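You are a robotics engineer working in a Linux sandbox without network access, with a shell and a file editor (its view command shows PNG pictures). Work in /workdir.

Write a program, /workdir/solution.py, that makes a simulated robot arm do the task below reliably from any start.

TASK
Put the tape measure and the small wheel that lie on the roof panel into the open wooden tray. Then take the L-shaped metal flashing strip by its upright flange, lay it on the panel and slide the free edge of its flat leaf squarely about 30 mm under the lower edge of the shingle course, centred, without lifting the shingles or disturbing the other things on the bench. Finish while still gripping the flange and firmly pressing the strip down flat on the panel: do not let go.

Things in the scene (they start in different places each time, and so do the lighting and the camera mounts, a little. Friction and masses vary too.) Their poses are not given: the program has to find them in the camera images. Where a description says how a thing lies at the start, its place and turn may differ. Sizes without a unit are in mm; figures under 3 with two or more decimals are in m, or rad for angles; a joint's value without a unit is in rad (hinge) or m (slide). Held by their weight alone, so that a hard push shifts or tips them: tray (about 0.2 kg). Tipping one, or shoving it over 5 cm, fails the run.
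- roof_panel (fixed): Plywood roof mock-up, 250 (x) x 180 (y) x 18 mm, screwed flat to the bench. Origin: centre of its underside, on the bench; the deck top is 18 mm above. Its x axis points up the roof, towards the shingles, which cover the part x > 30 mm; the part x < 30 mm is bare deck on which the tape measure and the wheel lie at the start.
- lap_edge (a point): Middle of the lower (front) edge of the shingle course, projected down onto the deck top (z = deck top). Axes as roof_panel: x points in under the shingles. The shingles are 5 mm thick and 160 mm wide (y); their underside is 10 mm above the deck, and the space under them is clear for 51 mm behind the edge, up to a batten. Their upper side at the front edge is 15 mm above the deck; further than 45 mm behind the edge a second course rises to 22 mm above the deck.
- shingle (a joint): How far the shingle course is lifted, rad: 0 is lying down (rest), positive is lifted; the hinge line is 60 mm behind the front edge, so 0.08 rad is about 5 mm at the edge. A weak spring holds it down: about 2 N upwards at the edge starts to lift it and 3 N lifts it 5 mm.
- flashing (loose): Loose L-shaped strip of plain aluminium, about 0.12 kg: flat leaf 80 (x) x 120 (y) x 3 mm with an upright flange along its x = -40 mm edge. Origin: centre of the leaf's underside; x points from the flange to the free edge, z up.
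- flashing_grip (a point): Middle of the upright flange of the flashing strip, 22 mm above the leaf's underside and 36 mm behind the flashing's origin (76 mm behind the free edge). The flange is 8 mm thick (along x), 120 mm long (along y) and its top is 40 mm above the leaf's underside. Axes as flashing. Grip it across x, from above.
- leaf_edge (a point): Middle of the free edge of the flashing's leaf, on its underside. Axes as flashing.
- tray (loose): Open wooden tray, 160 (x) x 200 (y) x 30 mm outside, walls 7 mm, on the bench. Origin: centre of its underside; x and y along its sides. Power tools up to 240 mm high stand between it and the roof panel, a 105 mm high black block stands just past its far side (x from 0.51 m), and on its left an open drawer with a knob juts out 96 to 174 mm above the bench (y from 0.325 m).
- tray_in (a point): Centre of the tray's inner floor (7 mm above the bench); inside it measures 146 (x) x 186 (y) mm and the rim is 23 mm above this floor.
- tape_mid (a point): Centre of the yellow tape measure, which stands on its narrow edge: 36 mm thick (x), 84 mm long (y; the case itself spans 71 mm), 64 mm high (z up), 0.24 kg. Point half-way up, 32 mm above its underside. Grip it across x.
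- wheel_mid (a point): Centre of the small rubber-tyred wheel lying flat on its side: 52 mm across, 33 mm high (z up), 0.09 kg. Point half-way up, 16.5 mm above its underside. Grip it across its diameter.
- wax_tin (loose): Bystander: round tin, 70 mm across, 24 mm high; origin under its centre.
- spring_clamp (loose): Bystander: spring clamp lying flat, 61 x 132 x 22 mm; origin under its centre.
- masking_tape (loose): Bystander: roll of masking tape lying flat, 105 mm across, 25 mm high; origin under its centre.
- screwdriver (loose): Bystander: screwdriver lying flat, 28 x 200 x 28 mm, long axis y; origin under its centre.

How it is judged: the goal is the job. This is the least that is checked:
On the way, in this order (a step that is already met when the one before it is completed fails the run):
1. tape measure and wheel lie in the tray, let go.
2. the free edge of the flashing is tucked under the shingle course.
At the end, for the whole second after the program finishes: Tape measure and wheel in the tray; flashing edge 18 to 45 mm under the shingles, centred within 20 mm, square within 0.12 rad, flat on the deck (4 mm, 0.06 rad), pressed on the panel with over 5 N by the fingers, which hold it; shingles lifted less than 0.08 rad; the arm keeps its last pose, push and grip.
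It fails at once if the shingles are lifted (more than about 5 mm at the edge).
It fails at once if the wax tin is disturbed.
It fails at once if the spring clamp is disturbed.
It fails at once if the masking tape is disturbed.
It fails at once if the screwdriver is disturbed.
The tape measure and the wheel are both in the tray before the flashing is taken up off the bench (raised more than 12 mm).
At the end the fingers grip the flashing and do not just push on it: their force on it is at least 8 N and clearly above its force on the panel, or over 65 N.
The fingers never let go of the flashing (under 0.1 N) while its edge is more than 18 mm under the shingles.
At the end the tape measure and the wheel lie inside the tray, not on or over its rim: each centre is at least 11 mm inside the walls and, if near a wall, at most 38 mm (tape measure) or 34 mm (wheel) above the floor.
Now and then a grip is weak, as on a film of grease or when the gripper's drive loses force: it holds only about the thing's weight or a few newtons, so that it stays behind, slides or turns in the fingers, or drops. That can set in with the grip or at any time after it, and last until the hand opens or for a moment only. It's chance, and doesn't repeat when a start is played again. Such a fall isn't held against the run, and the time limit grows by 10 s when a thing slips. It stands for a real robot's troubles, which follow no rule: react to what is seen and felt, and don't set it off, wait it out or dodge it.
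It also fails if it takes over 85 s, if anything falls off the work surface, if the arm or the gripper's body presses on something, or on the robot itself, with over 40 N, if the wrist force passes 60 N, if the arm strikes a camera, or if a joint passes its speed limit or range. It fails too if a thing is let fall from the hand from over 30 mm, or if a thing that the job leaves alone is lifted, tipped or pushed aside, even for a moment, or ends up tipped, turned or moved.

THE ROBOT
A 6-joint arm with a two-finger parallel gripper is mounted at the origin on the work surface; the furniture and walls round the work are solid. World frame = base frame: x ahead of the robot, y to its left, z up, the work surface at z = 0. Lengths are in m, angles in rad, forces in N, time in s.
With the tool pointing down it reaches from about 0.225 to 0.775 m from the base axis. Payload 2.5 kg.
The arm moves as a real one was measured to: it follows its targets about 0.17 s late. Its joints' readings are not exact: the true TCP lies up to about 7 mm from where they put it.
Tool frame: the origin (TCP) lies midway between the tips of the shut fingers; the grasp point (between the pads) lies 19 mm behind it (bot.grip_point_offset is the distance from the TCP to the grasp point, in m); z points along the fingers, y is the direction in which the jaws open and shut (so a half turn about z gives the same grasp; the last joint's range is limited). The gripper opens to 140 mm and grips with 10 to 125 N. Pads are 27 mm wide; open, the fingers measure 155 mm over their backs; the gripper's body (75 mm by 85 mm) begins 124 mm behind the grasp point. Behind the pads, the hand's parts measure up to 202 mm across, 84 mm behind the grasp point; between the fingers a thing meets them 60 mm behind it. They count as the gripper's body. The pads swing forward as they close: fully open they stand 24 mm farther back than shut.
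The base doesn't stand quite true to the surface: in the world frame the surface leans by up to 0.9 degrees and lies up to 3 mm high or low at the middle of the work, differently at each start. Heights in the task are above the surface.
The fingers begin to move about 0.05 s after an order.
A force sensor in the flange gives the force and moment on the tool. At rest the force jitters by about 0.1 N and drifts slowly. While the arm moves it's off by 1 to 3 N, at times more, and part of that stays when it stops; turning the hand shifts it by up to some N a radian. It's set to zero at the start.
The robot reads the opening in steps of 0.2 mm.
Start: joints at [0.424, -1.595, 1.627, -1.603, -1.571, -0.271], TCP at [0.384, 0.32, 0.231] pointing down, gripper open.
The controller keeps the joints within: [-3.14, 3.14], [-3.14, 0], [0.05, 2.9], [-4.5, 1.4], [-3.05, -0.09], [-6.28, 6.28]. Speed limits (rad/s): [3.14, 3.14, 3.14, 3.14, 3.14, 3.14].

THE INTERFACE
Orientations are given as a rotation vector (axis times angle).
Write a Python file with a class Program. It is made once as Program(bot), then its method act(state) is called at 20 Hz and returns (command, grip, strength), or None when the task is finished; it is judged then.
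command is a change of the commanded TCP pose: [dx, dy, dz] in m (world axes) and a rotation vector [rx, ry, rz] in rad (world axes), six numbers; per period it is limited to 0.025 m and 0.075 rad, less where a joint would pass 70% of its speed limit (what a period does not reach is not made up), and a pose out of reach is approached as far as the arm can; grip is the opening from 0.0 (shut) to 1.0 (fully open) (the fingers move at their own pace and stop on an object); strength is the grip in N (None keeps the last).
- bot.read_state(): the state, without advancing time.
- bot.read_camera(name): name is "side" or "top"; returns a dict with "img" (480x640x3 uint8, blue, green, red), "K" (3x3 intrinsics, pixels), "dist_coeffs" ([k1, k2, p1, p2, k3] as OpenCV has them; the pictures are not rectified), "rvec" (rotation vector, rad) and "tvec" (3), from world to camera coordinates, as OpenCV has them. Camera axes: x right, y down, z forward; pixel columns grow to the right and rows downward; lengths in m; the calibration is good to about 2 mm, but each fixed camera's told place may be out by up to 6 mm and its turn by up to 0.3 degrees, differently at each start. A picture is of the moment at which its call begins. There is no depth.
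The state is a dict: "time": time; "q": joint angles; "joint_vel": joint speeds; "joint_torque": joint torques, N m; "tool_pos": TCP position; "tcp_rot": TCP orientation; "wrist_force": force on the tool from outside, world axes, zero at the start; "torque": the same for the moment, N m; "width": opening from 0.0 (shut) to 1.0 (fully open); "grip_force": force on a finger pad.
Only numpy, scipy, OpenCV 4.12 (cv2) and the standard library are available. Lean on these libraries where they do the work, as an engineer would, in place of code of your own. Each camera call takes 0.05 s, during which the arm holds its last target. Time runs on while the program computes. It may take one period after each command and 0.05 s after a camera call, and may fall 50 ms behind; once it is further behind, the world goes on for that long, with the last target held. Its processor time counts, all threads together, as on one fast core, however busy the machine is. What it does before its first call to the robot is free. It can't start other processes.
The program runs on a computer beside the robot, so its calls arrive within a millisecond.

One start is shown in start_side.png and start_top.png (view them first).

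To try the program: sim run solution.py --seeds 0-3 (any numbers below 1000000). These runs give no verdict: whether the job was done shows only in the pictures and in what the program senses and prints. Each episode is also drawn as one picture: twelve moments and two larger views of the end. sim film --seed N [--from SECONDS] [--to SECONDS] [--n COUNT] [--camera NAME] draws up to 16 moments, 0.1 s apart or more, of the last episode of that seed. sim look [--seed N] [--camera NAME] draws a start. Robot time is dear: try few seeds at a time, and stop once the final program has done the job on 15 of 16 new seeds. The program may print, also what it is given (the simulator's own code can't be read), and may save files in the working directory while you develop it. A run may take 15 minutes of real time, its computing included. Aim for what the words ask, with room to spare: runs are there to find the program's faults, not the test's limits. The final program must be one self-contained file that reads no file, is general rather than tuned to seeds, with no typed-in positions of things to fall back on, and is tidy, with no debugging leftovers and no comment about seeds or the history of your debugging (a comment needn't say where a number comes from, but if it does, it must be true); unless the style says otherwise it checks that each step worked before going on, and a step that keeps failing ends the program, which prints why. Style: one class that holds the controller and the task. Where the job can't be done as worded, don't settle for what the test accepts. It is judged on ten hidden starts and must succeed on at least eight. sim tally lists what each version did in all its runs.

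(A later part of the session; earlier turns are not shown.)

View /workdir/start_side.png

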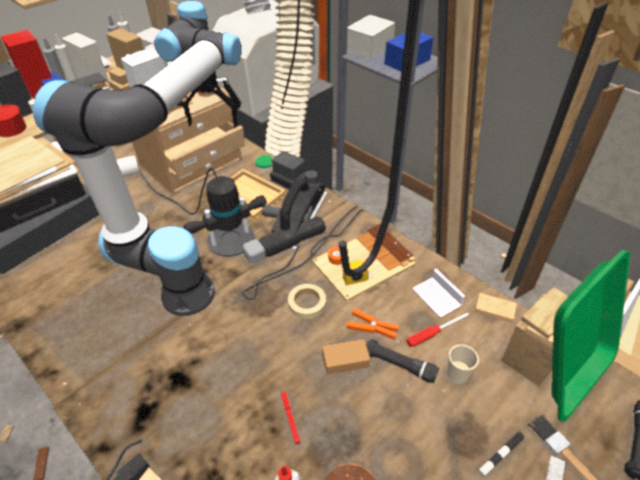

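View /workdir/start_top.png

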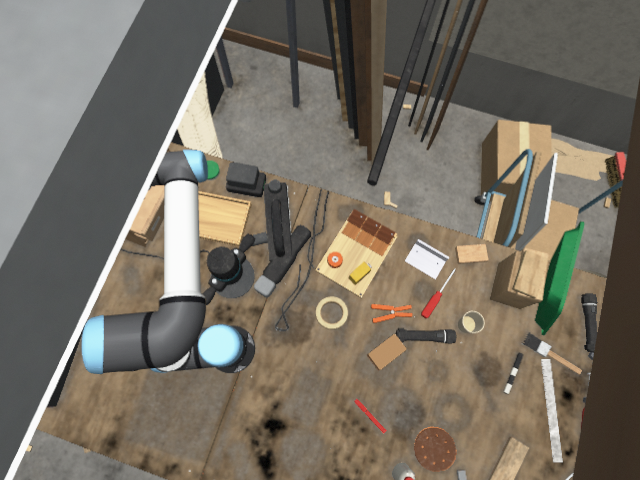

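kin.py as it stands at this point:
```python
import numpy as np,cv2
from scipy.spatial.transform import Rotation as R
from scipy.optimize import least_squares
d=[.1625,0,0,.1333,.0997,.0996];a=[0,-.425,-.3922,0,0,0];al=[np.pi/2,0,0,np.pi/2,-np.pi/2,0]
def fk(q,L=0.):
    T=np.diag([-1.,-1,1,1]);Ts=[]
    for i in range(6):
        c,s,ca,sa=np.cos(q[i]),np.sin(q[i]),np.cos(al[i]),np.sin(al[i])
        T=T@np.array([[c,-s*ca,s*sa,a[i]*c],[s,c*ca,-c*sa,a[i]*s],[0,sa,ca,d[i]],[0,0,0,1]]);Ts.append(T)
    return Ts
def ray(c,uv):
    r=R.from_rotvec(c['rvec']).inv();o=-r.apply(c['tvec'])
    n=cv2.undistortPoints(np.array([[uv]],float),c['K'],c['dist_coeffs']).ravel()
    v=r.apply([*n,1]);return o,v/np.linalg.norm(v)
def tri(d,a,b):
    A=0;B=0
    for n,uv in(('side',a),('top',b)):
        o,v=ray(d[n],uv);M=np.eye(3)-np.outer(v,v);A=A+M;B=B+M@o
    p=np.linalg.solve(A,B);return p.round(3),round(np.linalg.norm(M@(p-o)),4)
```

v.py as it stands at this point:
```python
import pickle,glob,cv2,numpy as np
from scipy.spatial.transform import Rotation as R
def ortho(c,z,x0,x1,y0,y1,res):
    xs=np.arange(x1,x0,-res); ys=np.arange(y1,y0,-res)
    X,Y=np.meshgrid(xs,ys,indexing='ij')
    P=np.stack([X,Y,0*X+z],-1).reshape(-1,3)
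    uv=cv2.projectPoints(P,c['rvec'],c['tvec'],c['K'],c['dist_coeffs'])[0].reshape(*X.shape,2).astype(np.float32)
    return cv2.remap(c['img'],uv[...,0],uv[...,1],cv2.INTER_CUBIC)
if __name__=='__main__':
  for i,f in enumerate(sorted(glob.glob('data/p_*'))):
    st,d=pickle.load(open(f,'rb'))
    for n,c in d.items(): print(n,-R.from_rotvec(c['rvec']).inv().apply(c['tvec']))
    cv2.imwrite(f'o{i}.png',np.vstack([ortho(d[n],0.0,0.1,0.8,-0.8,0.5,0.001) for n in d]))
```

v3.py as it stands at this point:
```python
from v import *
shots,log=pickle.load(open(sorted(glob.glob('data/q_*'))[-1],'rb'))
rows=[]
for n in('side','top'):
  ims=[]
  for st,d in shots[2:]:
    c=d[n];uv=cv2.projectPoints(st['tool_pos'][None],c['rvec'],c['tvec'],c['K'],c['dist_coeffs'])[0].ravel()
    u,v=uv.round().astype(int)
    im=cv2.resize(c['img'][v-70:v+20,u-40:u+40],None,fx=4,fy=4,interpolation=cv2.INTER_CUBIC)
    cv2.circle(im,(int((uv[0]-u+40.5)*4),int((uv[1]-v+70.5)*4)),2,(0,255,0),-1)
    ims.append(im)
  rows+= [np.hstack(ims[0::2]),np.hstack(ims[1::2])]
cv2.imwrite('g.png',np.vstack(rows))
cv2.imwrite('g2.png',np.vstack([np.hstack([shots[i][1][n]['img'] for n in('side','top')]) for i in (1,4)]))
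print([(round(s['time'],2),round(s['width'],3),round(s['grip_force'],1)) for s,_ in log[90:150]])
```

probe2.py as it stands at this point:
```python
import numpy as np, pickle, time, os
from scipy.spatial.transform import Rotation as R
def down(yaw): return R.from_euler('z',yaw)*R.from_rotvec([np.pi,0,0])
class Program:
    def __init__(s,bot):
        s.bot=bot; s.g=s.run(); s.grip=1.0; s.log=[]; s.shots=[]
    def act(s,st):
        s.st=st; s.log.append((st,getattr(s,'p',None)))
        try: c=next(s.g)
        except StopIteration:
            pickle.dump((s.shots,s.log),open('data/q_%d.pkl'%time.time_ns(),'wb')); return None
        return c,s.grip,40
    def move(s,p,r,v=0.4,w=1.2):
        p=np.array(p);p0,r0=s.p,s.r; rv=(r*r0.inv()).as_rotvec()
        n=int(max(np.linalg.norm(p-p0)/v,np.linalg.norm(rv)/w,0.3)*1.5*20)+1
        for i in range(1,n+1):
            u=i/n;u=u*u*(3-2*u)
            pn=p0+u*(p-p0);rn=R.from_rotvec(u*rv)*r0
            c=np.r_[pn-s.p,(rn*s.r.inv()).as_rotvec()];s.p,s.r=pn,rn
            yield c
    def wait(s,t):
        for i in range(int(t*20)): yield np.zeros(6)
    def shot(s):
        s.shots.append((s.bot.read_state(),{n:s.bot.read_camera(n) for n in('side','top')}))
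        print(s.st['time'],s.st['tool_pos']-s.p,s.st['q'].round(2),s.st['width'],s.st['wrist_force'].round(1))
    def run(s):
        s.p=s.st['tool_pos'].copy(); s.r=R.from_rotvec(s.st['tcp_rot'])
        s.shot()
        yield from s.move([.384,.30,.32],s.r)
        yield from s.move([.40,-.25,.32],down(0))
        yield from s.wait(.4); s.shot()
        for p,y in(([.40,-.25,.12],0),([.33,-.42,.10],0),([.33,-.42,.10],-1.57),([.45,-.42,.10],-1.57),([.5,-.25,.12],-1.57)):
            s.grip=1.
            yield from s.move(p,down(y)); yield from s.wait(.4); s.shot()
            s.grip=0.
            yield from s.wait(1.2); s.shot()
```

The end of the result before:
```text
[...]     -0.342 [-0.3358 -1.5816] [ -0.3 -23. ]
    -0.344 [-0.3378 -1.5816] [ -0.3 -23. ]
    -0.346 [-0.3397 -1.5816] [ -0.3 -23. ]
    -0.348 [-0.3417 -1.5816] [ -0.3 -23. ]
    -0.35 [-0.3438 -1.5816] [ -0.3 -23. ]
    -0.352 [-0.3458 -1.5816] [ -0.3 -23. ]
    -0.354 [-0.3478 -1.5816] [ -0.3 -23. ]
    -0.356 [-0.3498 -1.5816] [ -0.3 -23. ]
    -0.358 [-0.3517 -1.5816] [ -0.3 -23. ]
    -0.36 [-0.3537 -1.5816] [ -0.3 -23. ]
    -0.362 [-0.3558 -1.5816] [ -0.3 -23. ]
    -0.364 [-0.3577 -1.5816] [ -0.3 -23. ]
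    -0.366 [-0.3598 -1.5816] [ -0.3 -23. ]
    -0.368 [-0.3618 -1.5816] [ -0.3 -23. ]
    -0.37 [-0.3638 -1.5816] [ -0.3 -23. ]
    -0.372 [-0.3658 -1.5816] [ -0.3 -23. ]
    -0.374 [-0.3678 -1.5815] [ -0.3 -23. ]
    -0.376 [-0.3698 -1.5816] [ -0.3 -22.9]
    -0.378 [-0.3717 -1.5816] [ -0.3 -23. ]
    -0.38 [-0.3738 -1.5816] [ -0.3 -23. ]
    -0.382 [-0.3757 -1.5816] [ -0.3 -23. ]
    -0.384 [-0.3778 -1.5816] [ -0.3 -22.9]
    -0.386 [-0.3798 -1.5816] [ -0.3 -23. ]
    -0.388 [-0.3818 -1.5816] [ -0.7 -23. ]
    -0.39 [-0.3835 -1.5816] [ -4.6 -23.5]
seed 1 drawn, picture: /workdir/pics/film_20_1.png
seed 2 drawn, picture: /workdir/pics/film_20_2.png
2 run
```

```bash
cd /workdir; cat > kin.py <<'E'
import numpy as np,cv2
from scipy.spatial.transform import Rotation as R
from scipy.optimize import least_squares
d=[.163,0,0,.134,.1,.1];a=[0,-.425,-.392,0,0,0];al=[np.pi/2,0,0,np.pi/2,-np.pi/2,0]
LO=np.array([-.36,-3.14,.05,-4.5,-3.05,-6.28]);HI=np.array([3.14,0,2.9,1.4,-.09,6.28])
TOOL=np.array([[0,-1,0,0],[1,0,0,0],[0,0,1,.2439],[0,0,0,1.]])
def fks(q):
    T=np.diag([-1.,-1,1,1]);Ts=[]
    for i in range(6):
        c,s,ca,sa=np.cos(q[i]),np.sin(q[i]),np.cos(al[i]),np.sin(al[i])
        T=T@np.array([[c,-s*ca,s*sa,a[i]*c],[s,c*ca,-c*sa,a[i]*s],[0,sa,ca,d[i]],[0,0,0,1]]);Ts.append(T)
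    return Ts
def fk(q): return fks(q)[-1]@TOOL
def ray(c,uv):
    r=R.from_rotvec(c['rvec']).inv();o=-r.apply(c['tvec'])
    n=cv2.undistortPoints(np.array([[uv]],float),c['K'],c['dist_coeffs']).ravel()
    v=r.apply([*n,1]);return o,v/np.linalg.norm(v)
def tri(d,a,b):
    A=0;B=0
    for n,uv in(('side',a),('top',b)):
        o,v=ray(d[n],uv);M=np.eye(3)-np.outer(v,v);A=A+M;B=B+M@o
    p=np.linalg.solve(A,B);return p.round(3),round(np.linalg.norm(M@(p-o)),4)
E
cat > t1.py <<'E'
from kin import *
import pickle,glob
D=[pickle.load(open(f,'rb')) for f in sorted(glob.glob('data/p_*'))]
st=D[0][0]
T=fk(st['q']);print(T[:3,3]-st['tool_pos'],(R.from_matrix(T[:3,:3]).inv()*R.from_rotvec(st['tcp_rot'])).as_rotvec())
# hanging things: triangulate their lowest dark pixel over the starts' camera places
for n,(u0,u1,v0,v1) in(('top',(345,400,150,215)),('side',(330,385,255,300))):
    A=0;B=0
    for st,dd in D:
        c=dd[n];g=c['img'][v0:v1,u0:u1].max(2)<48
        k,l,s,_=cv2.connectedComponentsWithStats(g.astype(np.uint8));i=1+np.argmax(s[1:,4]);v,u=np.nonzero(l==i)
        m=v>=v.max()-2
        o,w=ray(c,(u[m].mean()+u0,v.max()+v0));M=np.eye(3)-np.outer(w,w);A=A+M;B=B+M@o
    print(n,np.linalg.solve(A,B))
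for q in([.424,-1.595,1.627,-1.603,-1.571,-.271],[.9,-1.8,1.2,-1.5,-1.0,0],[1.7,-2.1,.9,0,-.6,0],[2.5,-2.5,.7,.9,-1.2,0],[2.6,-2.9,.55,.78,-1.57,0],[2.6,-3.08,.42,1.09,-1.57,0]):
    Ts=fks(q);print(q,'elbow',Ts[1][:3,3].round(2),'W',Ts[4][:3,3].round(2),'tcp',fk(q)[:3,3].round(3))
E
python3 t1.py
```

```text
[ 5.37113187e-10  1.05248754e-10 -3.40000000e-05] [-2.72596168e-17  5.53534672e-17 -3.14159265e+00]
Traceback (most recent call last):
  File "/workdir/t1.py", line 11, in <module>
    k,l,s,_=cv2.connectedComponentsWithStats(g.astype(np.uint8));i=1+np.argmax(s[1:,4]);v,u=np.nonzero(l==i)
                                                                     ~~~~~~~~~^^^^^^^^^
ValueError: attempt to get argmax of an empty sequence
```

```bash
cd /workdir; sed -i 's/^TOOL=.*/TOOL=np.array([[0,1,0,0],[-1,0,0,0],[0,0,1,.243866],[0,0,0,1.]])/' kin.py; sed -i 's/g=c\[.img.\]\[v0:v1,u0:u1\].max(2)<48/g=c["img"][v0:v1,u0:u1].max(2);g=g<g.min()+25/' t1.py; python3 t1.py
```

```text
[-5.55111512e-17  1.11022302e-16 -2.77555756e-17] [-3.52391117e-17 -1.73532699e-17  9.99200406e-16]
top [ 0.10438367 -0.27951601  1.31535835]
side [-0.06202686 -0.66580002  0.6676558 ]
[0.424, -1.595, 1.627, -1.603, -1.571, -0.271] elbow [-0.01 -0.    0.59] W [0.38 0.32 0.58] tcp [0.384 0.32  0.231]
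[0.9, -1.8, 1.2, -1.5, -1.0, 0] elbow [-0.06 -0.08  0.58] W [0.09 0.33 0.85] tcp [0.035 0.559 0.599]
[1.7, -2.1, 0.9, 0, -0.6, 0] elbow [ 0.03 -0.21  0.53] W [-0.14  0.    0.86] tcp [-0.408 -0.103  0.678]
[2.5, -2.5, 0.7, 0.9, -1.2, 0] elbow [ 0.27 -0.2   0.42] W [ 0.2  -0.32  0.74] tcp [ 0.286 -0.537  0.486]
[2.6, -2.9, 0.55, 0.78, -1.57, 0] elbow [ 0.35 -0.21  0.26] W [ 0.43 -0.42  0.54] tcp [ 0.435 -0.418  0.2  ]
[2.6, -3.08, 0.42, 1.09, -1.57, 0] elbow [ 0.36 -0.22  0.19] W [ 0.51 -0.46  0.37] tcp [ 0.507 -0.461  0.027]
```

```bash
cd /workdir; cat > probe4.py <<'E'
import numpy as np, pickle, time, os
exec(open('kin.py').read())
from scipy.interpolate import CubicSpline
class Program:
    def __init__(s,bot):
        s.bot=bot; s.g=s.run(); s.grip=.4; s.log=[]; s.shots=[]
    def act(s,st):
        s.st=st
        try: c=next(s.g)
        except StopIteration:
            pickle.dump((s.shots,s.log),open('data/q_%d.pkl'%time.time_ns(),'wb')); return None
        s.log.append((st,s.q.copy()))
        if len(s.log)%6==0: print(round(st['time'],2),s.q.round(2),(st['q']-s.log[-4][1]).round(3),st['wrist_force'].round(1))
        return c,s.grip,40
    def path(s,qs,v=.4,w=1.2):
        qs=np.vstack([s.q,qs]);sp=CubicSpline(np.arange(len(qs)),qs,bc_type='natural')
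        u=np.linspace(0,len(qs)-1,200);Q=sp(u);T=np.array([fk(q) for q in Q])
        r=R.from_matrix(T[:,:3,:3])
        dt=np.max([np.linalg.norm(np.diff(T[:,:3,3],axis=0),axis=1)/v,(r[1:]*r[:-1].inv()).magnitude()/w,abs(np.diff(Q,axis=0)).max(1)/1.5],0)
        t=np.r_[0,np.cumsum(dt)];n=int((t[-1]+.4)*20)+1
        vel=np.minimum(1,np.minimum(np.arange(n)+.5,np.arange(n)[::-1]+.5)/8);tt=np.cumsum(vel)/vel.sum()*t[-1]
        for q in sp(np.interp(tt,t,u)):
            A,B=fk(s.q),fk(q);s.q=q
            yield np.r_[B[:3,3]-A[:3,3],R.from_matrix(B[:3,:3]@A[:3,:3].T).as_rotvec()]
    def wait(s,t):
        for i in range(int(t*20)): yield np.zeros(6)
    def shot(s):
        s.shots.append((s.bot.read_state(),{n:s.bot.read_camera(n) for n in('side','top')}))
        print('shot',s.st['time'],(s.st['q']-s.q).round(4),s.st['width'])
    def run(s):
        s.q=s.st['q'].copy();s.shot()
        yield from s.path([[.9,-1.75,1.15,-1.1,-1.3,0],[1.8,-1.95,.9,-.2,-1.05,0],[2.5,-2.35,.75,.6,-1.1,0],[2.6,-2.75,.65,.7,-1.45,0],[2.6,-2.98,.55,.86,-1.57,0]])
        yield from s.wait(.5);s.shot()
        s.grip=0
        yield from s.wait(.7);s.shot()
        s.grip=1
        yield from s.wait(1.2);s.shot()
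        s.grip=.3
        yield from s.path([[2.6,-2.75,.65,.7,-1.45,0],[2.5,-2.35,.75,.6,-1.1,0],[1.8,-1.95,.9,-.2,-1.05,0],[.7,-1.75,1.15,-1.1,-1.3,0],[-.2,-1.5,1.45,-1.52,-2.1,0],[-.3,-1.42,1.8,-1.95,-2.25,0]])
        yield from s.wait(.5);s.shot()
E
python3 -c "
from kin import *
for q in [[2.6,-2.98,.55,.86,-1.57,0],[-.2,-1.5,1.45,-1.52,-2.1,0],[-.3,-1.42,1.8,-1.95,-2.25,0]]: print(fk(q).round(2)[:3],fks(q)[4][:3,3])"; sim run probe4.py --seeds 0
```

```text
[[-0.86  0.52  0.    0.46]
 [ 0.52  0.86 -0.   -0.43]
 [-0.   -0.   -1.    0.14]] [ 0.4590523  -0.432544    0.48729073]
[[ 0.98 -0.17 -0.1   0.5 ]
 [-0.2  -0.85 -0.49 -0.14]
 [-0.    0.5  -0.86  0.31]] [0.53779833 0.02770829 0.60644757]
[[ 0.96 -0.23 -0.19  0.48]
 [-0.3  -0.74 -0.6  -0.23]
 [-0.    0.63 -0.78  0.17]] [ 0.54390496 -0.02798481  0.43769654]
seed 0: ran (18.75 s)
  peaks (forces smoothed over 0.04 s; joint_speed as a share of its limit): {'wrist_N': 2.1, 'joint_speed': 0.29}
  printed:
    shot 0.0 [0. 0. 0. 0. 0. 0.] 1.0003499999999999
    0.35 [ 0.46 -1.61  1.57 -1.56 -1.54 -0.23] [-0.003  0.002  0.005 -0.003 -0.002 -0.003] [ 0.6  0.5 -0.8]
    0.65 [ 0.57 -1.66  1.42 -1.44 -1.47 -0.14] [-0.017  0.008  0.025 -0.019 -0.012 -0.016] [0.3 0.9 0.1]
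    0.95 [ 0.69 -1.7   1.29 -1.31 -1.4  -0.07] [-0.022  0.008  0.026 -0.024 -0.014 -0.016] [-0.3 -0.6  0.6]
    1.25 [ 0.83 -1.73  1.19 -1.17 -1.33 -0.02] [-0.025  0.007  0.021 -0.026 -0.013 -0.011] [-0.6  0.4  1.6]
    1.55 [ 0.98 -1.77  1.11 -1.02 -1.27  0.01] [-0.027  0.006  0.016 -0.027 -0.012 -0.007] [-1.1  1.   1.8]
    1.85 [ 1.13 -1.8   1.06 -0.87 -1.21  0.02] [-0.029  0.006  0.012 -0.028 -0.011 -0.003] [-1.1  0.5  1.2]
    2.15 [ 1.29 -1.83  1.01 -0.71 -1.17  0.02] [-0.03   0.006  0.009 -0.029 -0.01  -0.001] [-3.4  1.   0.9]
    2.45 [ 1.46 -1.86  0.97 -0.55 -1.12  0.02] [-0.03   0.006  0.008 -0.03  -0.009  0.001] [-4.   0.9  0.9]
    2.75 [ 1.62 -1.9   0.94 -0.39 -1.08  0.01] [-0.03   0.007  0.007 -0.03  -0.007  0.001] [-4.4  0.4  0.1]
    3.05 [ 1.77 -1.94  0.9  -0.23 -1.05  0.  ] [-0.03   0.008  0.006 -0.031 -0.006  0.001] [-5.5 -2.   1.3]
    3.35 [ 1.92 -1.99  0.88 -0.07 -1.03 -0.  ] [-0.029  0.009  0.005 -0.03  -0.004  0.001] [-6.6 -2.9  0.8]
    3.65 [ 2.06 -2.05  0.85  0.09 -1.02 -0.01] [-0.027  0.011  0.005 -0.03  -0.003  0.001] [-7.4 -2.5 -0.4]
    3.95 [ 2.2  -2.12  0.82  0.24 -1.02 -0.01] [-0.025  0.012  0.005 -0.029 -0.001 -0.   ] [-7.1 -3.  -0.6]
    4.25 [ 2.32 -2.19  0.8   0.38 -1.03 -0.  ] [-0.023  0.013  0.005 -0.027  0.001 -0.   ] [-7.1 -5.   0.2]
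    4.55 [ 2.42 -2.27  0.77  0.51 -1.06 -0.  ] [-0.021  0.015  0.005 -0.025  0.004 -0.   ] [-6.6 -4.2 -1.3]
    4.85 [ 2.51 -2.37  0.75  0.62 -1.11  0.  ] [-0.018  0.017  0.005 -0.021  0.007 -0.   ] [-7.2 -6.8 -1.2]
    5.15 [ 2.58 -2.48  0.72  0.68 -1.2   0.  ] [-0.014  0.02   0.005 -0.015  0.013 -0.   ] [-9.  -6.9 -1.6]
    5.45 [ 2.6  -2.62  0.68  0.7  -1.33  0.  ] [-0.008  0.025  0.006 -0.007  0.021 -0.   ] [-7.4 -6.7  0. ]
    5.75 [ 2.6  -2.79  0.64  0.71 -1.48 -0.  ] [-0.     0.03   0.007  0.     0.029  0.   ] [-6.7 -7.5  0.4]
    6.05 [ 2.6  -2.93  0.58  0.8  -1.56 -0.  ] [ 0.001  0.03   0.011 -0.012  0.021  0.   ] [-7.  -6.8  0.4]
    6.35 [ 2.6  -2.98  0.55  0.86 -1.57 -0.  ] [-0.001  0.015  0.008 -0.017  0.005 -0.   ] [-6.8 -7.1 -0.4]
    6.65 [ 2.6  -2.98  0.55  0.86 -1.57 -0.  ] [-0.     0.001  0.001 -0.001  0.     0.   ] [-7.2 -6.7 -0.3]
    shot 6.9 [ 0.      0.0001 -0.     -0.0001  0.      0.    ] 0.39940714285714285
    7.05 [ 2.6  -2.98  0.55  0.86 -1.57 -0.  ] [ 0.  0. -0.  0.  0.  0.] [-7.3 -6.6  0.2]
    7.35 [ 2.6  -2.98  0.55  0.86 -1.57 -0.  ] [ 0.  0. -0.  0.  0.  0.] [-7.2 -6.   0.3]
    7.65 [ 2.6  -2.98  0.55  0.86 -1.57 -0.  ] [-0.  0. -0.  0. -0.  0.] [-7.3 -6.6  0.2]
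    shot 7.7 [ 0.  0. -0.  0. -0.  0.] 0.0
    8.05 [ 2.6  -2.98  0.55  0.86 -1.57 -0.  ] [-0.  0. -0.  0.  0.  0.] [-7.2 -6.2 -0.1]
    8.35 [ 2.6  -2.98  0.55  0.86 -1.57 -0.  ] [ 0.  0. -0.  0.  0.  0.] [-7.4 -6.5  0.8]
    8.65 [ 2.6  -2.98  0.55  0.86 -1.57 -0.  ] [-0.  0. -0.  0. -0.  0.] [-7.2 -6.6 -0.1]
    8.95 [ 2.6  -2.98  0.55  0.86 -1.57 -0.  ] [ 0.  0. -0.  0.  0.  0.] [-7.6 -6.2  0.2]
    shot 9.0 [ 0.  0. -0.  0.  0.  0.] 1.0003499999999999
    9.35 [ 2.6  -2.93  0.58  0.8  -1.56 -0.  ] [ 0.    -0.004 -0.002  0.004 -0.001  0.   ] [-6.  -7.  -1.9]
    9.65 [ 2.6  -2.78  0.64  0.71 -1.48 -0.  ] [ 0.001 -0.023 -0.011  0.021 -0.008  0.   ] [-5.8 -7.8 -0.5]
    9.95 [ 2.6  -2.62  0.68  0.7  -1.32  0.  ] [-0.001 -0.031 -0.01   0.005 -0.026  0.   ] [-7.2 -6.1 -0.8]
    10.25 [ 2.58 -2.48  0.72  0.68 -1.19  0.  ] [ 0.003 -0.028 -0.007  0.001 -0.027  0.   ] [-8.1 -6.4 -0.4]
    10.55 [ 2.51 -2.36  0.75  0.61 -1.11  0.  ] [ 0.01  -0.023 -0.006  0.009 -0.019  0.   ] [-6.1 -6.7 -0.2]
    10.85 [ 2.42 -2.27  0.77  0.51 -1.06 -0.  ] [ 0.015 -0.019 -0.005  0.018 -0.011  0.   ] [-7.4 -7.  -1.6]
    11.15 [ 2.31 -2.18  0.8   0.37 -1.04 -0.  ] [ 0.019 -0.017 -0.005  0.023 -0.005  0.   ] [-7.6 -5.5 -1.5]
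    11.45 [ 2.19 -2.11  0.82  0.23 -1.04 -0.  ] [ 0.022 -0.015 -0.005  0.026 -0.002  0.   ] [-7.  -5.5 -1.8]
    11.75 [ 2.06 -2.04  0.85  0.08 -1.04 -0.  ] [ 0.023 -0.013 -0.005  0.029 -0.001 -0.001] [-6.6 -5.3 -0.1]
    12.05 [ 1.91 -1.99  0.88 -0.08 -1.04 -0.  ] [ 0.026 -0.011 -0.005  0.03   0.001 -0.   ] [-6.8 -3.  -1. ]
    12.35 [ 1.76 -1.94  0.91 -0.25 -1.05  0.  ] [ 0.028 -0.01  -0.006  0.03   0.001 -0.   ] [-5.6 -1.9 -0.2]
    12.65 [ 1.59 -1.9   0.94 -0.41 -1.06  0.  ] [ 0.03  -0.008 -0.006  0.031  0.002  0.   ] [-5.6 -1.4  1.1]
    12.95 [ 1.41 -1.87  0.98 -0.57 -1.08  0.  ] [ 0.032 -0.006 -0.007  0.03   0.003  0.   ] [-5.3 -1.7  1.6]
    13.25 [ 1.24 -1.84  1.02 -0.72 -1.11  0.  ] [ 0.033 -0.006 -0.007  0.029  0.004  0.   ] [-4.1 -0.   1.4]
    13.55 [ 1.06 -1.81  1.06 -0.86 -1.15  0.  ] [ 0.033 -0.005 -0.008  0.027  0.007  0.   ] [-3.6  0.6  1.7]
    13.85 [ 0.89 -1.78  1.1  -0.98 -1.21  0.  ] [ 0.033 -0.005 -0.008  0.024  0.01   0.   ] [-2.9  0.5  2.3]
    14.15 [ 0.72 -1.75  1.14 -1.09 -1.29  0.  ] [ 0.032 -0.005 -0.008  0.021  0.013  0.   ] [-1.5  1.7  1.8]
    14.45 [ 0.56 -1.72  1.18 -1.17 -1.38 -0.  ] [ 0.03  -0.006 -0.007  0.017  0.017  0.   ] [-0.4  0.7  1.2]
    14.75 [ 0.41 -1.69  1.22 -1.24 -1.49 -0.  ] [ 0.028 -0.006 -0.007  0.014  0.02   0.   ] [ 0.6 -0.2  1.4]
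    15.05 [ 0.27 -1.65  1.26 -1.31 -1.62 -0.  ] [ 0.027 -0.007 -0.007  0.012  0.022  0.   ] [ 1.3 -0.9  1.6]
    15.35 [ 0.13 -1.61  1.31 -1.36 -1.75 -0.  ] [ 0.027 -0.007 -0.008  0.011  0.024  0.   ] [ 3.  -1.4 -0.4]
    15.65 [-0.01 -1.57  1.36 -1.42 -1.89 -0.  ] [ 0.026 -0.008 -0.009  0.01   0.026  0.   ] [ 4.2 -2.9 -0.7]
    15.95 [-0.14 -1.52  1.42 -1.48 -2.03 -0.  ] [ 0.025 -0.008 -0.01   0.011  0.027  0.   ] [ 4.  -1.9 -1.2]
    16.25 [-0.27 -1.47  1.51 -1.59 -2.19  0.  ] [ 0.025 -0.009 -0.014  0.015  0.029  0.   ] [ 4.6 -4.3 -1.6]
    16.55 [-0.32 -1.43  1.73 -1.86 -2.26  0.  ] [ 0.02  -0.011 -0.035  0.041  0.026 -0.   ] [ 3.5 -6.2 -1.7]
    16.85 [-0.3  -1.42  1.8  -1.95 -2.25 -0.  ] [-0.004 -0.002 -0.026  0.034 -0.001  0.   ] [ 3.9 -4.5 -3. ]
    17.15 [-0.3  -1.42  1.8  -1.95 -2.25 -0.  ] [-0.    -0.    -0.001  0.002 -0.     0.   ] [ 3.5 -4.8 -2.1]
    shot 17.35 [ 0.     -0.     -0.0001  0.0002 -0.      0.    ] 0.30047142857142856
seed 0 drawn, picture: /workdir/pics/film_21_0.png
1 run
```

```bash
cd /workdir; cat > v3.py <<'E'
from v import *
shots,log=pickle.load(open(sorted(glob.glob('data/q_*'))[-1],'rb'))
ims=[]
for i in (2,3,4):
  a=shots[i][1]['side']['img'][60:360,200:540];b=shots[i][1]['top']['img'][100:400,200:540]
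  ims.append(np.vstack([a,b]))
cv2.imwrite('g.png',cv2.resize(np.hstack(ims),None,fx=1.8,fy=1.8,interpolation=cv2.INTER_CUBIC))
print([(round(s['time'],2),round(s['width'],3),round(s['grip_force'],1)) for s,_ in log[130:175]])
E
python3 v3.py
```

View /workdir/g.png

View /workdir/pics/film_21_0.png

```text
[(6.6, 0.399, 0.0), (6.65, 0.399, 0.0), (6.7, 0.399, 0.0), (6.75, 0.399, 0.0), (6.8, 0.399, 0.0), (6.85, 0.399, 0.0), (6.9, 0.399, 0.0), (7.05, 0.399, 0.0), (7.1, 0.329, 0.0), (7.15, 0.241, 0.0), (7.2, 0.151, 0.0), (7.25, 0.062, 0.0), (7.3, 0.004, 0.0), (7.35, 0.0, 0.0), (7.4, 0.0, 0.0), (7.45, 0.0, 0.0), (7.5, 0.0, 0.0), (7.55, 0.0, 0.0), (7.6, 0.0, 0.0), (7.65, 0.0, 0.0), (7.7, 0.0, 0.0), (7.85, 0.0, 0.0), (7.9, 0.071, 0.0), (7.95, 0.16, 0.0), (8.0, 0.249, 0.0), (8.05, 0.338, 0.0), (8.1, 0.427, 0.0), (8.15, 0.517, 0.0), (8.2, 0.606, 0.0), (8.25, 0.695, 0.0), (8.3, 0.784, 0.0), (8.35, 0.875, 0.0), (8.4, 0.964, 0.0), (8.45, 0.999, 0.0), (8.5, 1.0, 0.0), (8.55, 1.0, 0.0), (8.6, 1.0, 0.0), (8.65, 1.0, 0.0), (8.7, 1.0, 0.0), (8.75, 1.0, 0.0), (8.8, 1.0, 0.0), (8.85, 1.0, 0.0), (8.9, 1.0, 0.0), (8.95, 1.0, 0.0), (9.0, 1.0, 0.0)]
```

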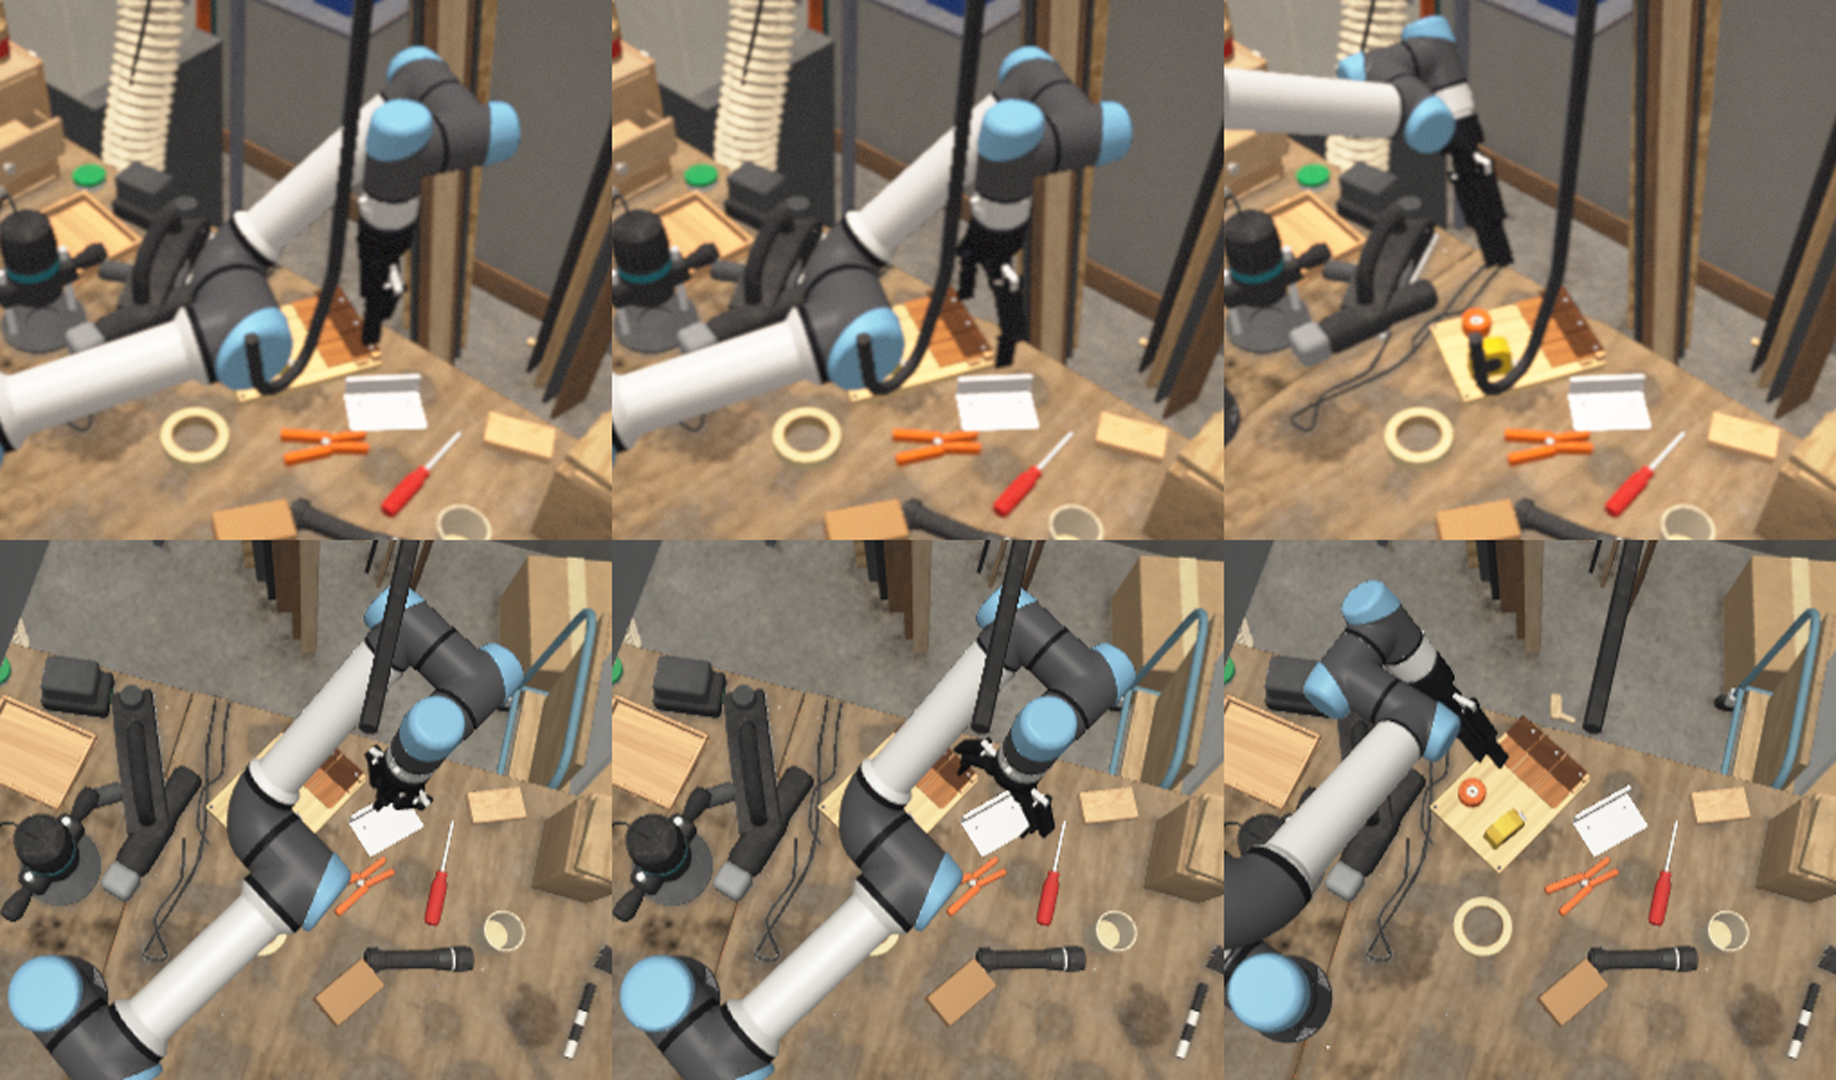

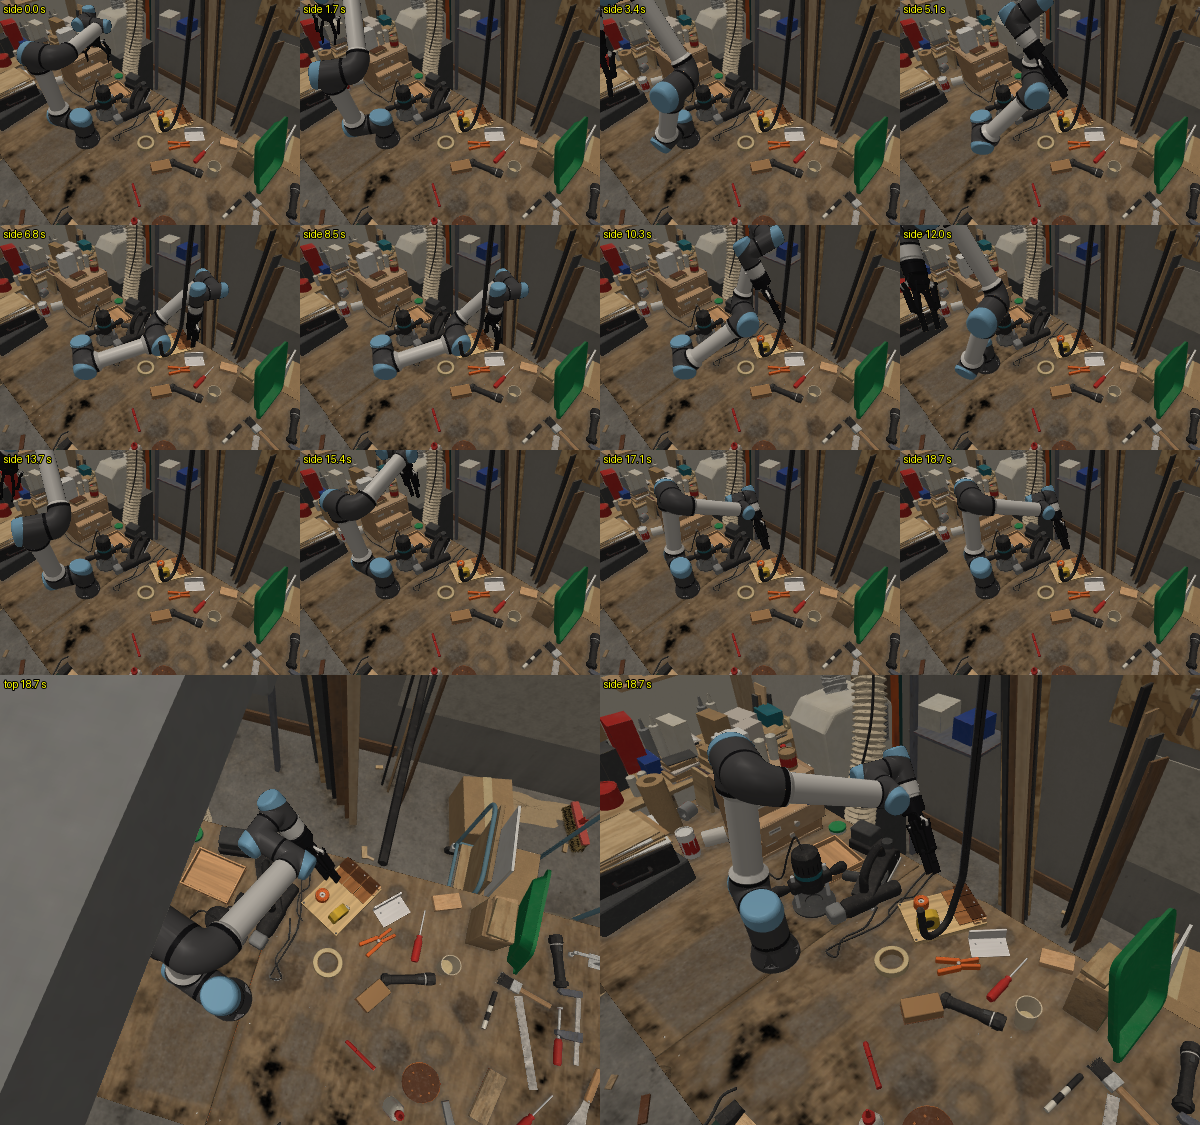

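```bash
cd /workdir; cat > v4.py <<'E'
from v import *
shots,log=pickle.load(open(sorted(glob.glob('data/q_*'))[-1],'rb'))
D=[pickle.load(open(f,'rb')) for f in sorted(glob.glob('data/p_*'))]
a=ortho(shots[2][1]['top'],0,-.5,.7,-.9,.7,.002);b=ortho(shots[2][1]['side'],0,-.5,.7,-.9,.7,.002)
im=np.hstack([a,b])
for k in(0,800):
  for x in np.arange(-.4,.7,.2):
    for y in np.arange(-.8,.7,.2): cv2.circle(im,(k+int((.7-y)/.002),int((.7-x)/.002)),2,(0,255,0),-1)
cv2.imwrite('o0.png',im)
def crop(c,p,w,h,f):
    u,v=cv2.projectPoints(np.array([p],float),c['rvec'],c['tvec'],c['K'],c['dist_coeffs'])[0].ravel().astype(int)
    print(u-w,v-h,f)
    return cv2.resize(c['img'][v-h:v+h,u-w:u+w],None,fx=f,fy=f,interpolation=cv2.INTER_CUBIC)
cv2.imwrite('o1.png',np.vstack([np.hstack([crop(D[i][1][n],(.46,-.33,0),75,50,6) for n in('top','side')]) for i in (3,6)]))
cv2.imwrite('o2.png',np.clip(255*(np.hstack([crop(D[4][1][n],(.42,.05,.08),70,75,6) for n in('top','side')])/255.)**.6,0,255).astype(np.uint8))
E
python3 v4.py
```

View /workdir/o0.png

View /workdir/o1.png

View /workdir/o2.png

```text
292 194 6
305 219 6
292 194 6
300 222 6
188 141 6
209 119 6
```

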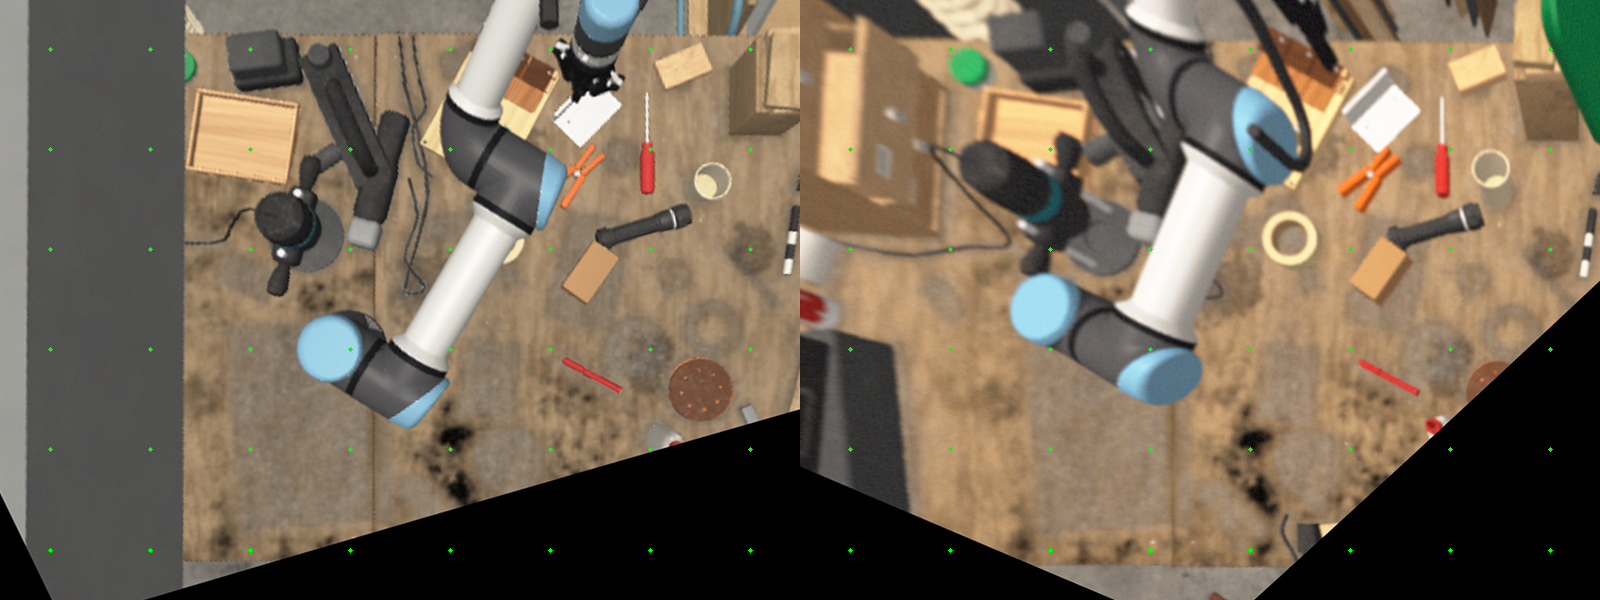

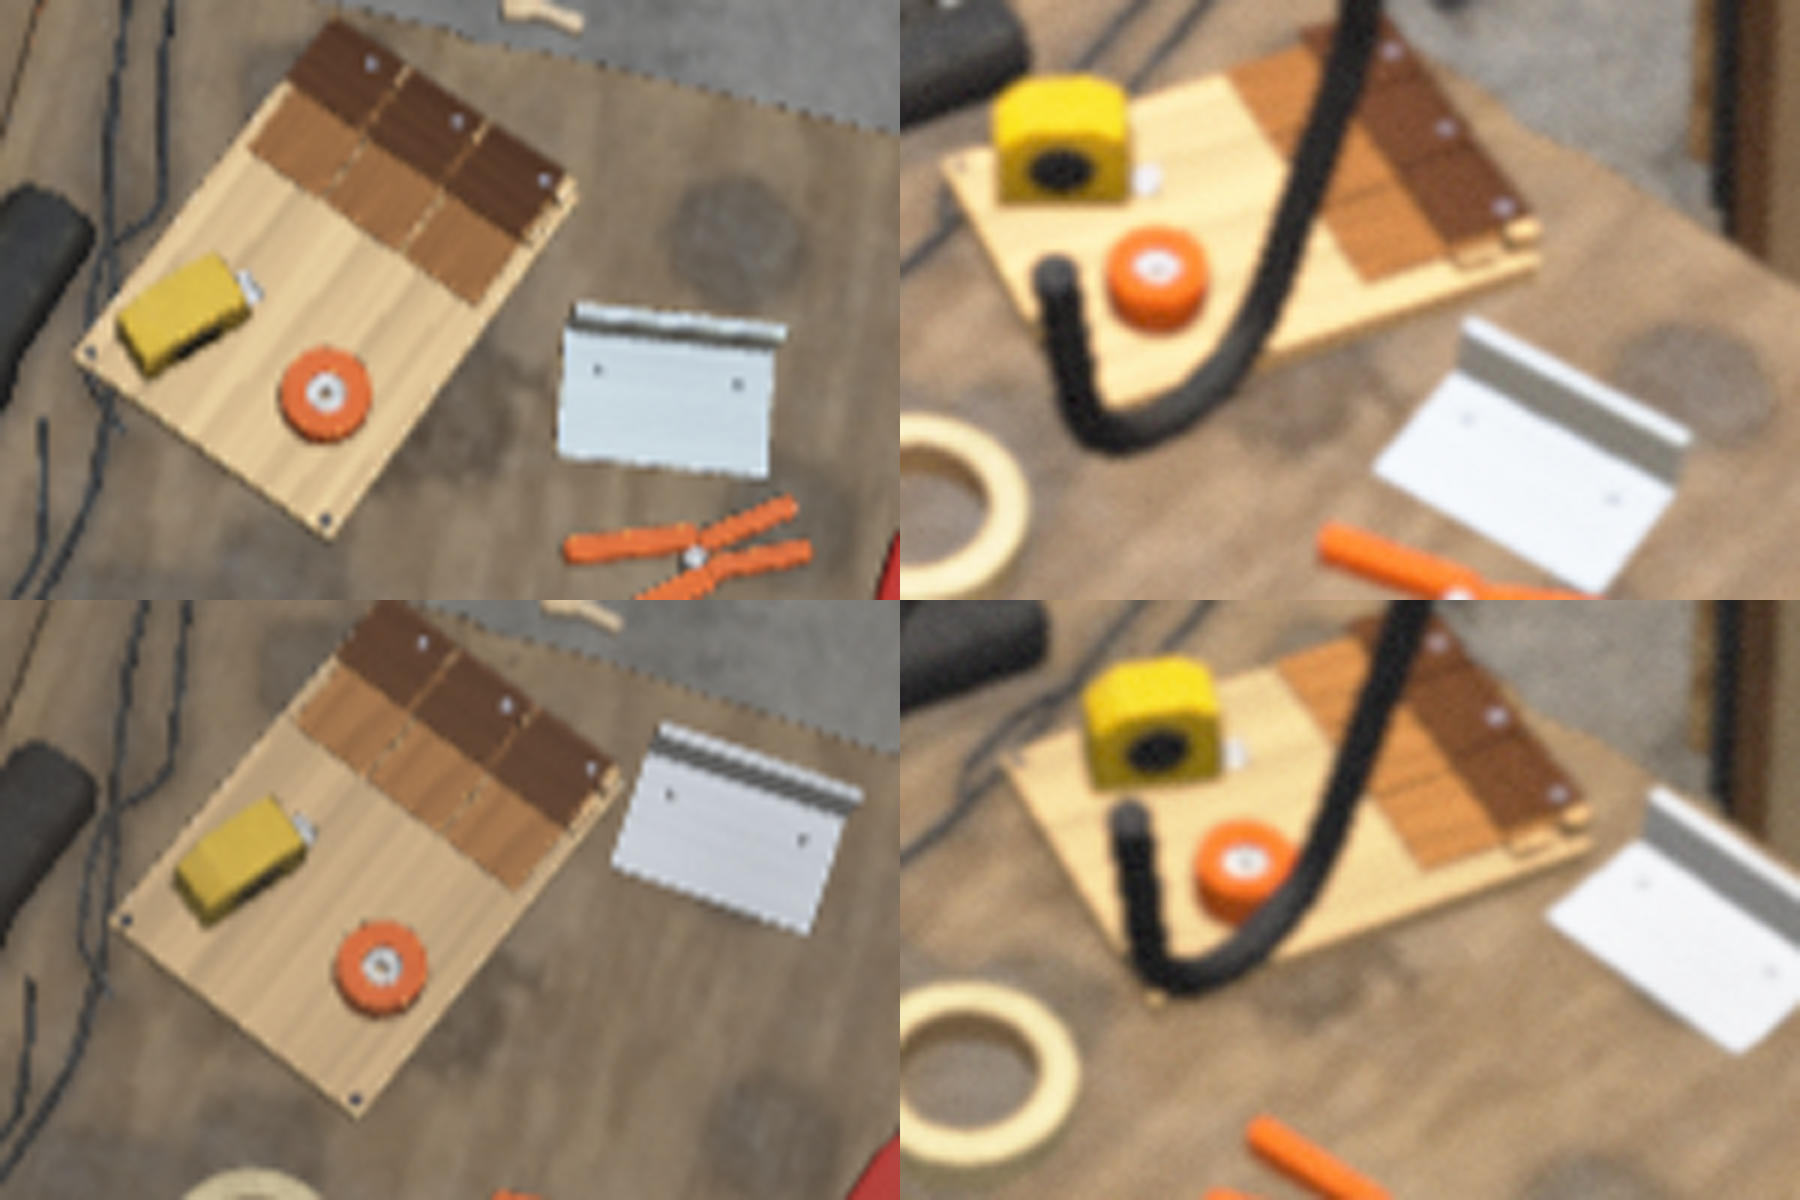

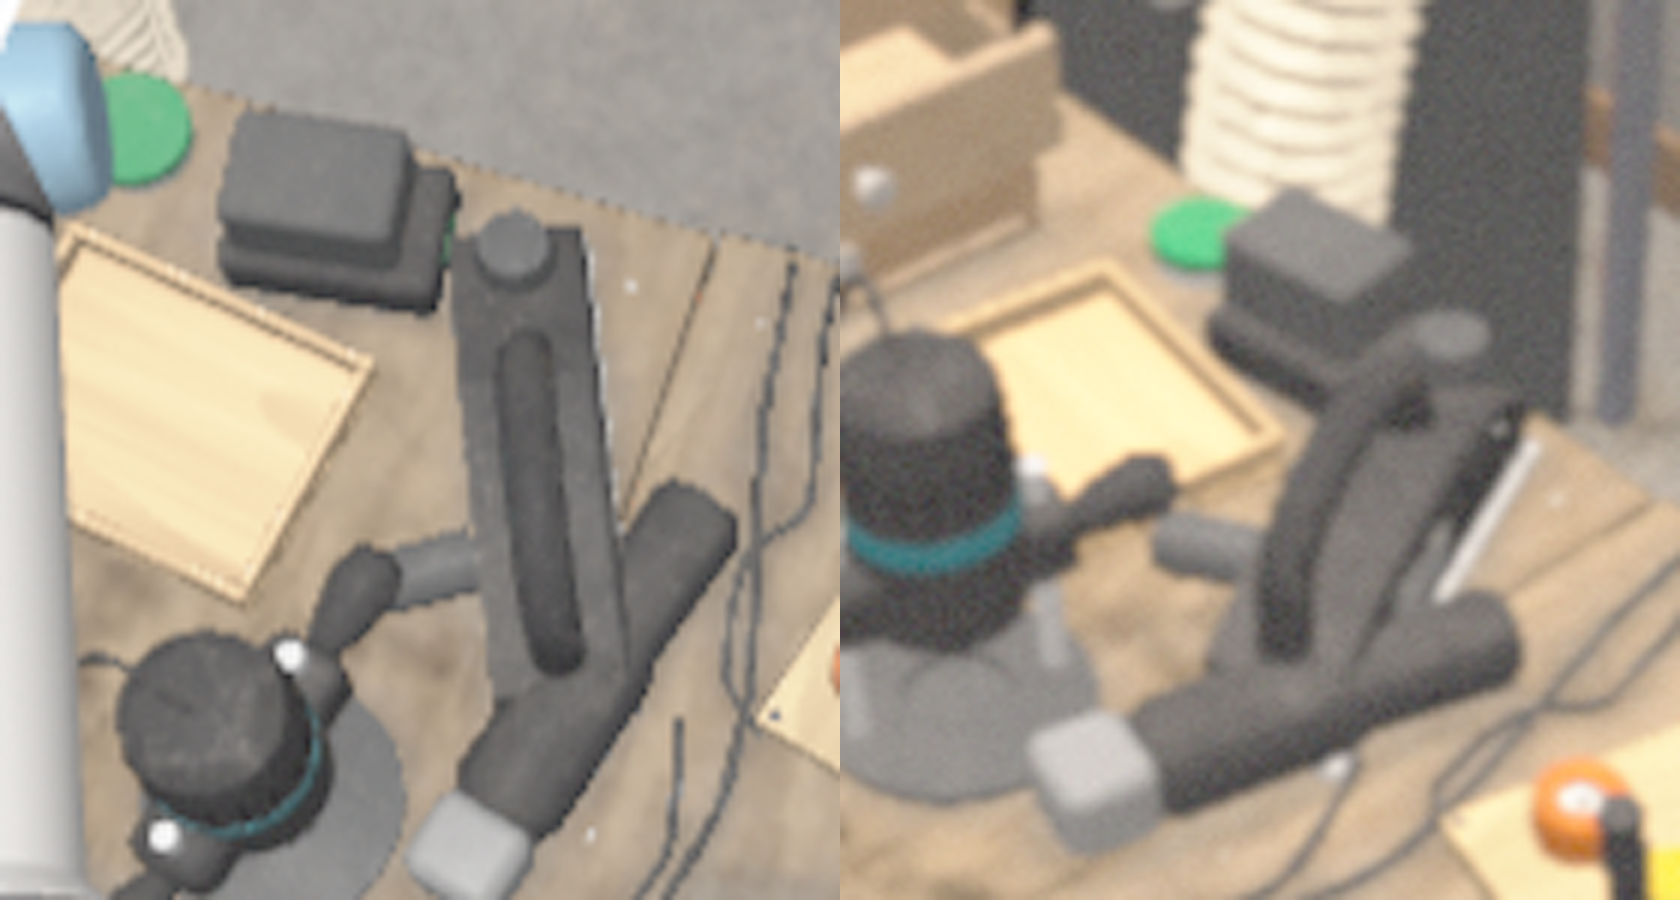

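```bash
cd /workdir; cat > t2.py <<'E'
from kin import *
import pickle,glob
D=[pickle.load(open(f,'rb')) for f in sorted(glob.glob('data/p_*'))]
dd=D[4][1]
Tp=lambda u,v:(188+(u+.5)/6-.5,141+(v+.5)/6-.5);S=lambda u,v:(209+(u-840+.5)/6-.5,119+(v+.5)/6-.5)
P={}
for n,t,s in(('knob',(513,240),(1452,333)),('hnear',(557,660),(1283,650)),('hfar',(525,345),(1410,410)),('corner',(582,232),(1520,395)),('grey',(470,845),(1095,760)),('cylend',(700,510),(1495,620)),('b1',(245,115),(1293,190)),('b2',(408,133),(1410,245)),('b3',(393,238),(1340,300)),('b4',(220,215),(1225,240)),('tube',(400,580),(1165,530)),('rh',(365,570),(1150,475)),('motor',(200,710),(925,375))):
    P[n]=tri(dd,S(*s),Tp(*t));print(n,P[n])
a,b=P['hnear'][0],P['knob'][0];n=np.cross(b-a,[0,0,1])
for s in((1283,640),(1288,560),(1305,490),(1340,420),(1385,365),(1430,335)):
    o,v=ray(dd['side'],S(*s));print('handle',(o+v*((a-o)@n)/(v@n)).round(3))
for s in((1365,650),(1400,580),(1450,500),(1500,420)):
    o,v=ray(dd['side'],S(*s));a2=a+n/np.linalg.norm(n)*.035;print('guard edge',(o+v*((a2-o)@n)/(v@n)).round(3))
E
python3 t2.py
cat > vis.py <<'E'
import numpy as np, cv2
from scipy.optimize import minimize, least_squares
from scipy.spatial.transform import Rotation
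DECK=.018
def pose(x,y,z,yaw=0.):
    T=np.eye(4);T[:3,:3]=Rotation.from_euler('z',yaw).as_matrix();T[:3,3]=x,y,z;return T
def apply(T,p): return np.asarray(p)@T[:3,:3].T+T[:3,3]
def project(cam,pts):
    p=np.asarray(pts,float)@cam['R'].T+cam['tvec']
    n=p[...,:2]/p[...,2:]
    k1,k2,_,_,k3=cam['dist_coeffs'];r2=(n*n).sum(-1,keepdims=True)
    return n*(1+r2*(k1+r2*(k2+r2*k3)))*np.diag(cam['K'])[:2]+cam['K'][:2,2]
def prep(c):
    c=dict(c);c['R']=cv2.Rodrigues(c['rvec'])[0];c['eye']=-c['R'].T@c['tvec'];c['f']=c['img'].astype(np.float32);return c
E
```

```text
knob (array([0.546, 0.038, 0.106]), np.float64(0.0008))
hnear (array([ 0.336, -0.056,  0.063]), np.float64(0.0018))
hfar (array([0.493, 0.014, 0.094]), np.float64(0.0003))
corner (array([0.579, 0.012, 0.06 ]), np.float64(0.0008))
grey (array([ 0.226, -0.041,  0.047]), np.float64(0.0))
cylend (array([ 0.446, -0.102,  0.048]), np.float64(0.0011))
b1 (array([0.577, 0.208, 0.097]), np.float64(0.002))
b2 (array([0.59 , 0.116, 0.102]), np.float64(0.0008))
b3 (array([0.526, 0.104, 0.102]), np.float64(0.0021))
b4 (array([0.518, 0.201, 0.094]), np.float64(0.0027))
tube (array([0.346, 0.04 , 0.078]), np.float64(0.0034))
rh (array([0.341, 0.051, 0.112]), np.float64(0.0008))
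motor (array([0.225, 0.077, 0.224]), np.float64(0.004))
handle [ 0.341 -0.054  0.066]
handle [ 0.348 -0.051  0.115]
handle [ 0.368 -0.042  0.145]
handle [ 0.408 -0.024  0.157]
handle [0.461 0.    0.15 ]
handle [0.519 0.026 0.126]
guard edge [ 0.378 -0.075  0.05 ]
guard edge [ 0.421 -0.056  0.061]
guard edge [ 0.485 -0.028  0.061]
guard edge [0.552 0.002 0.062]
```

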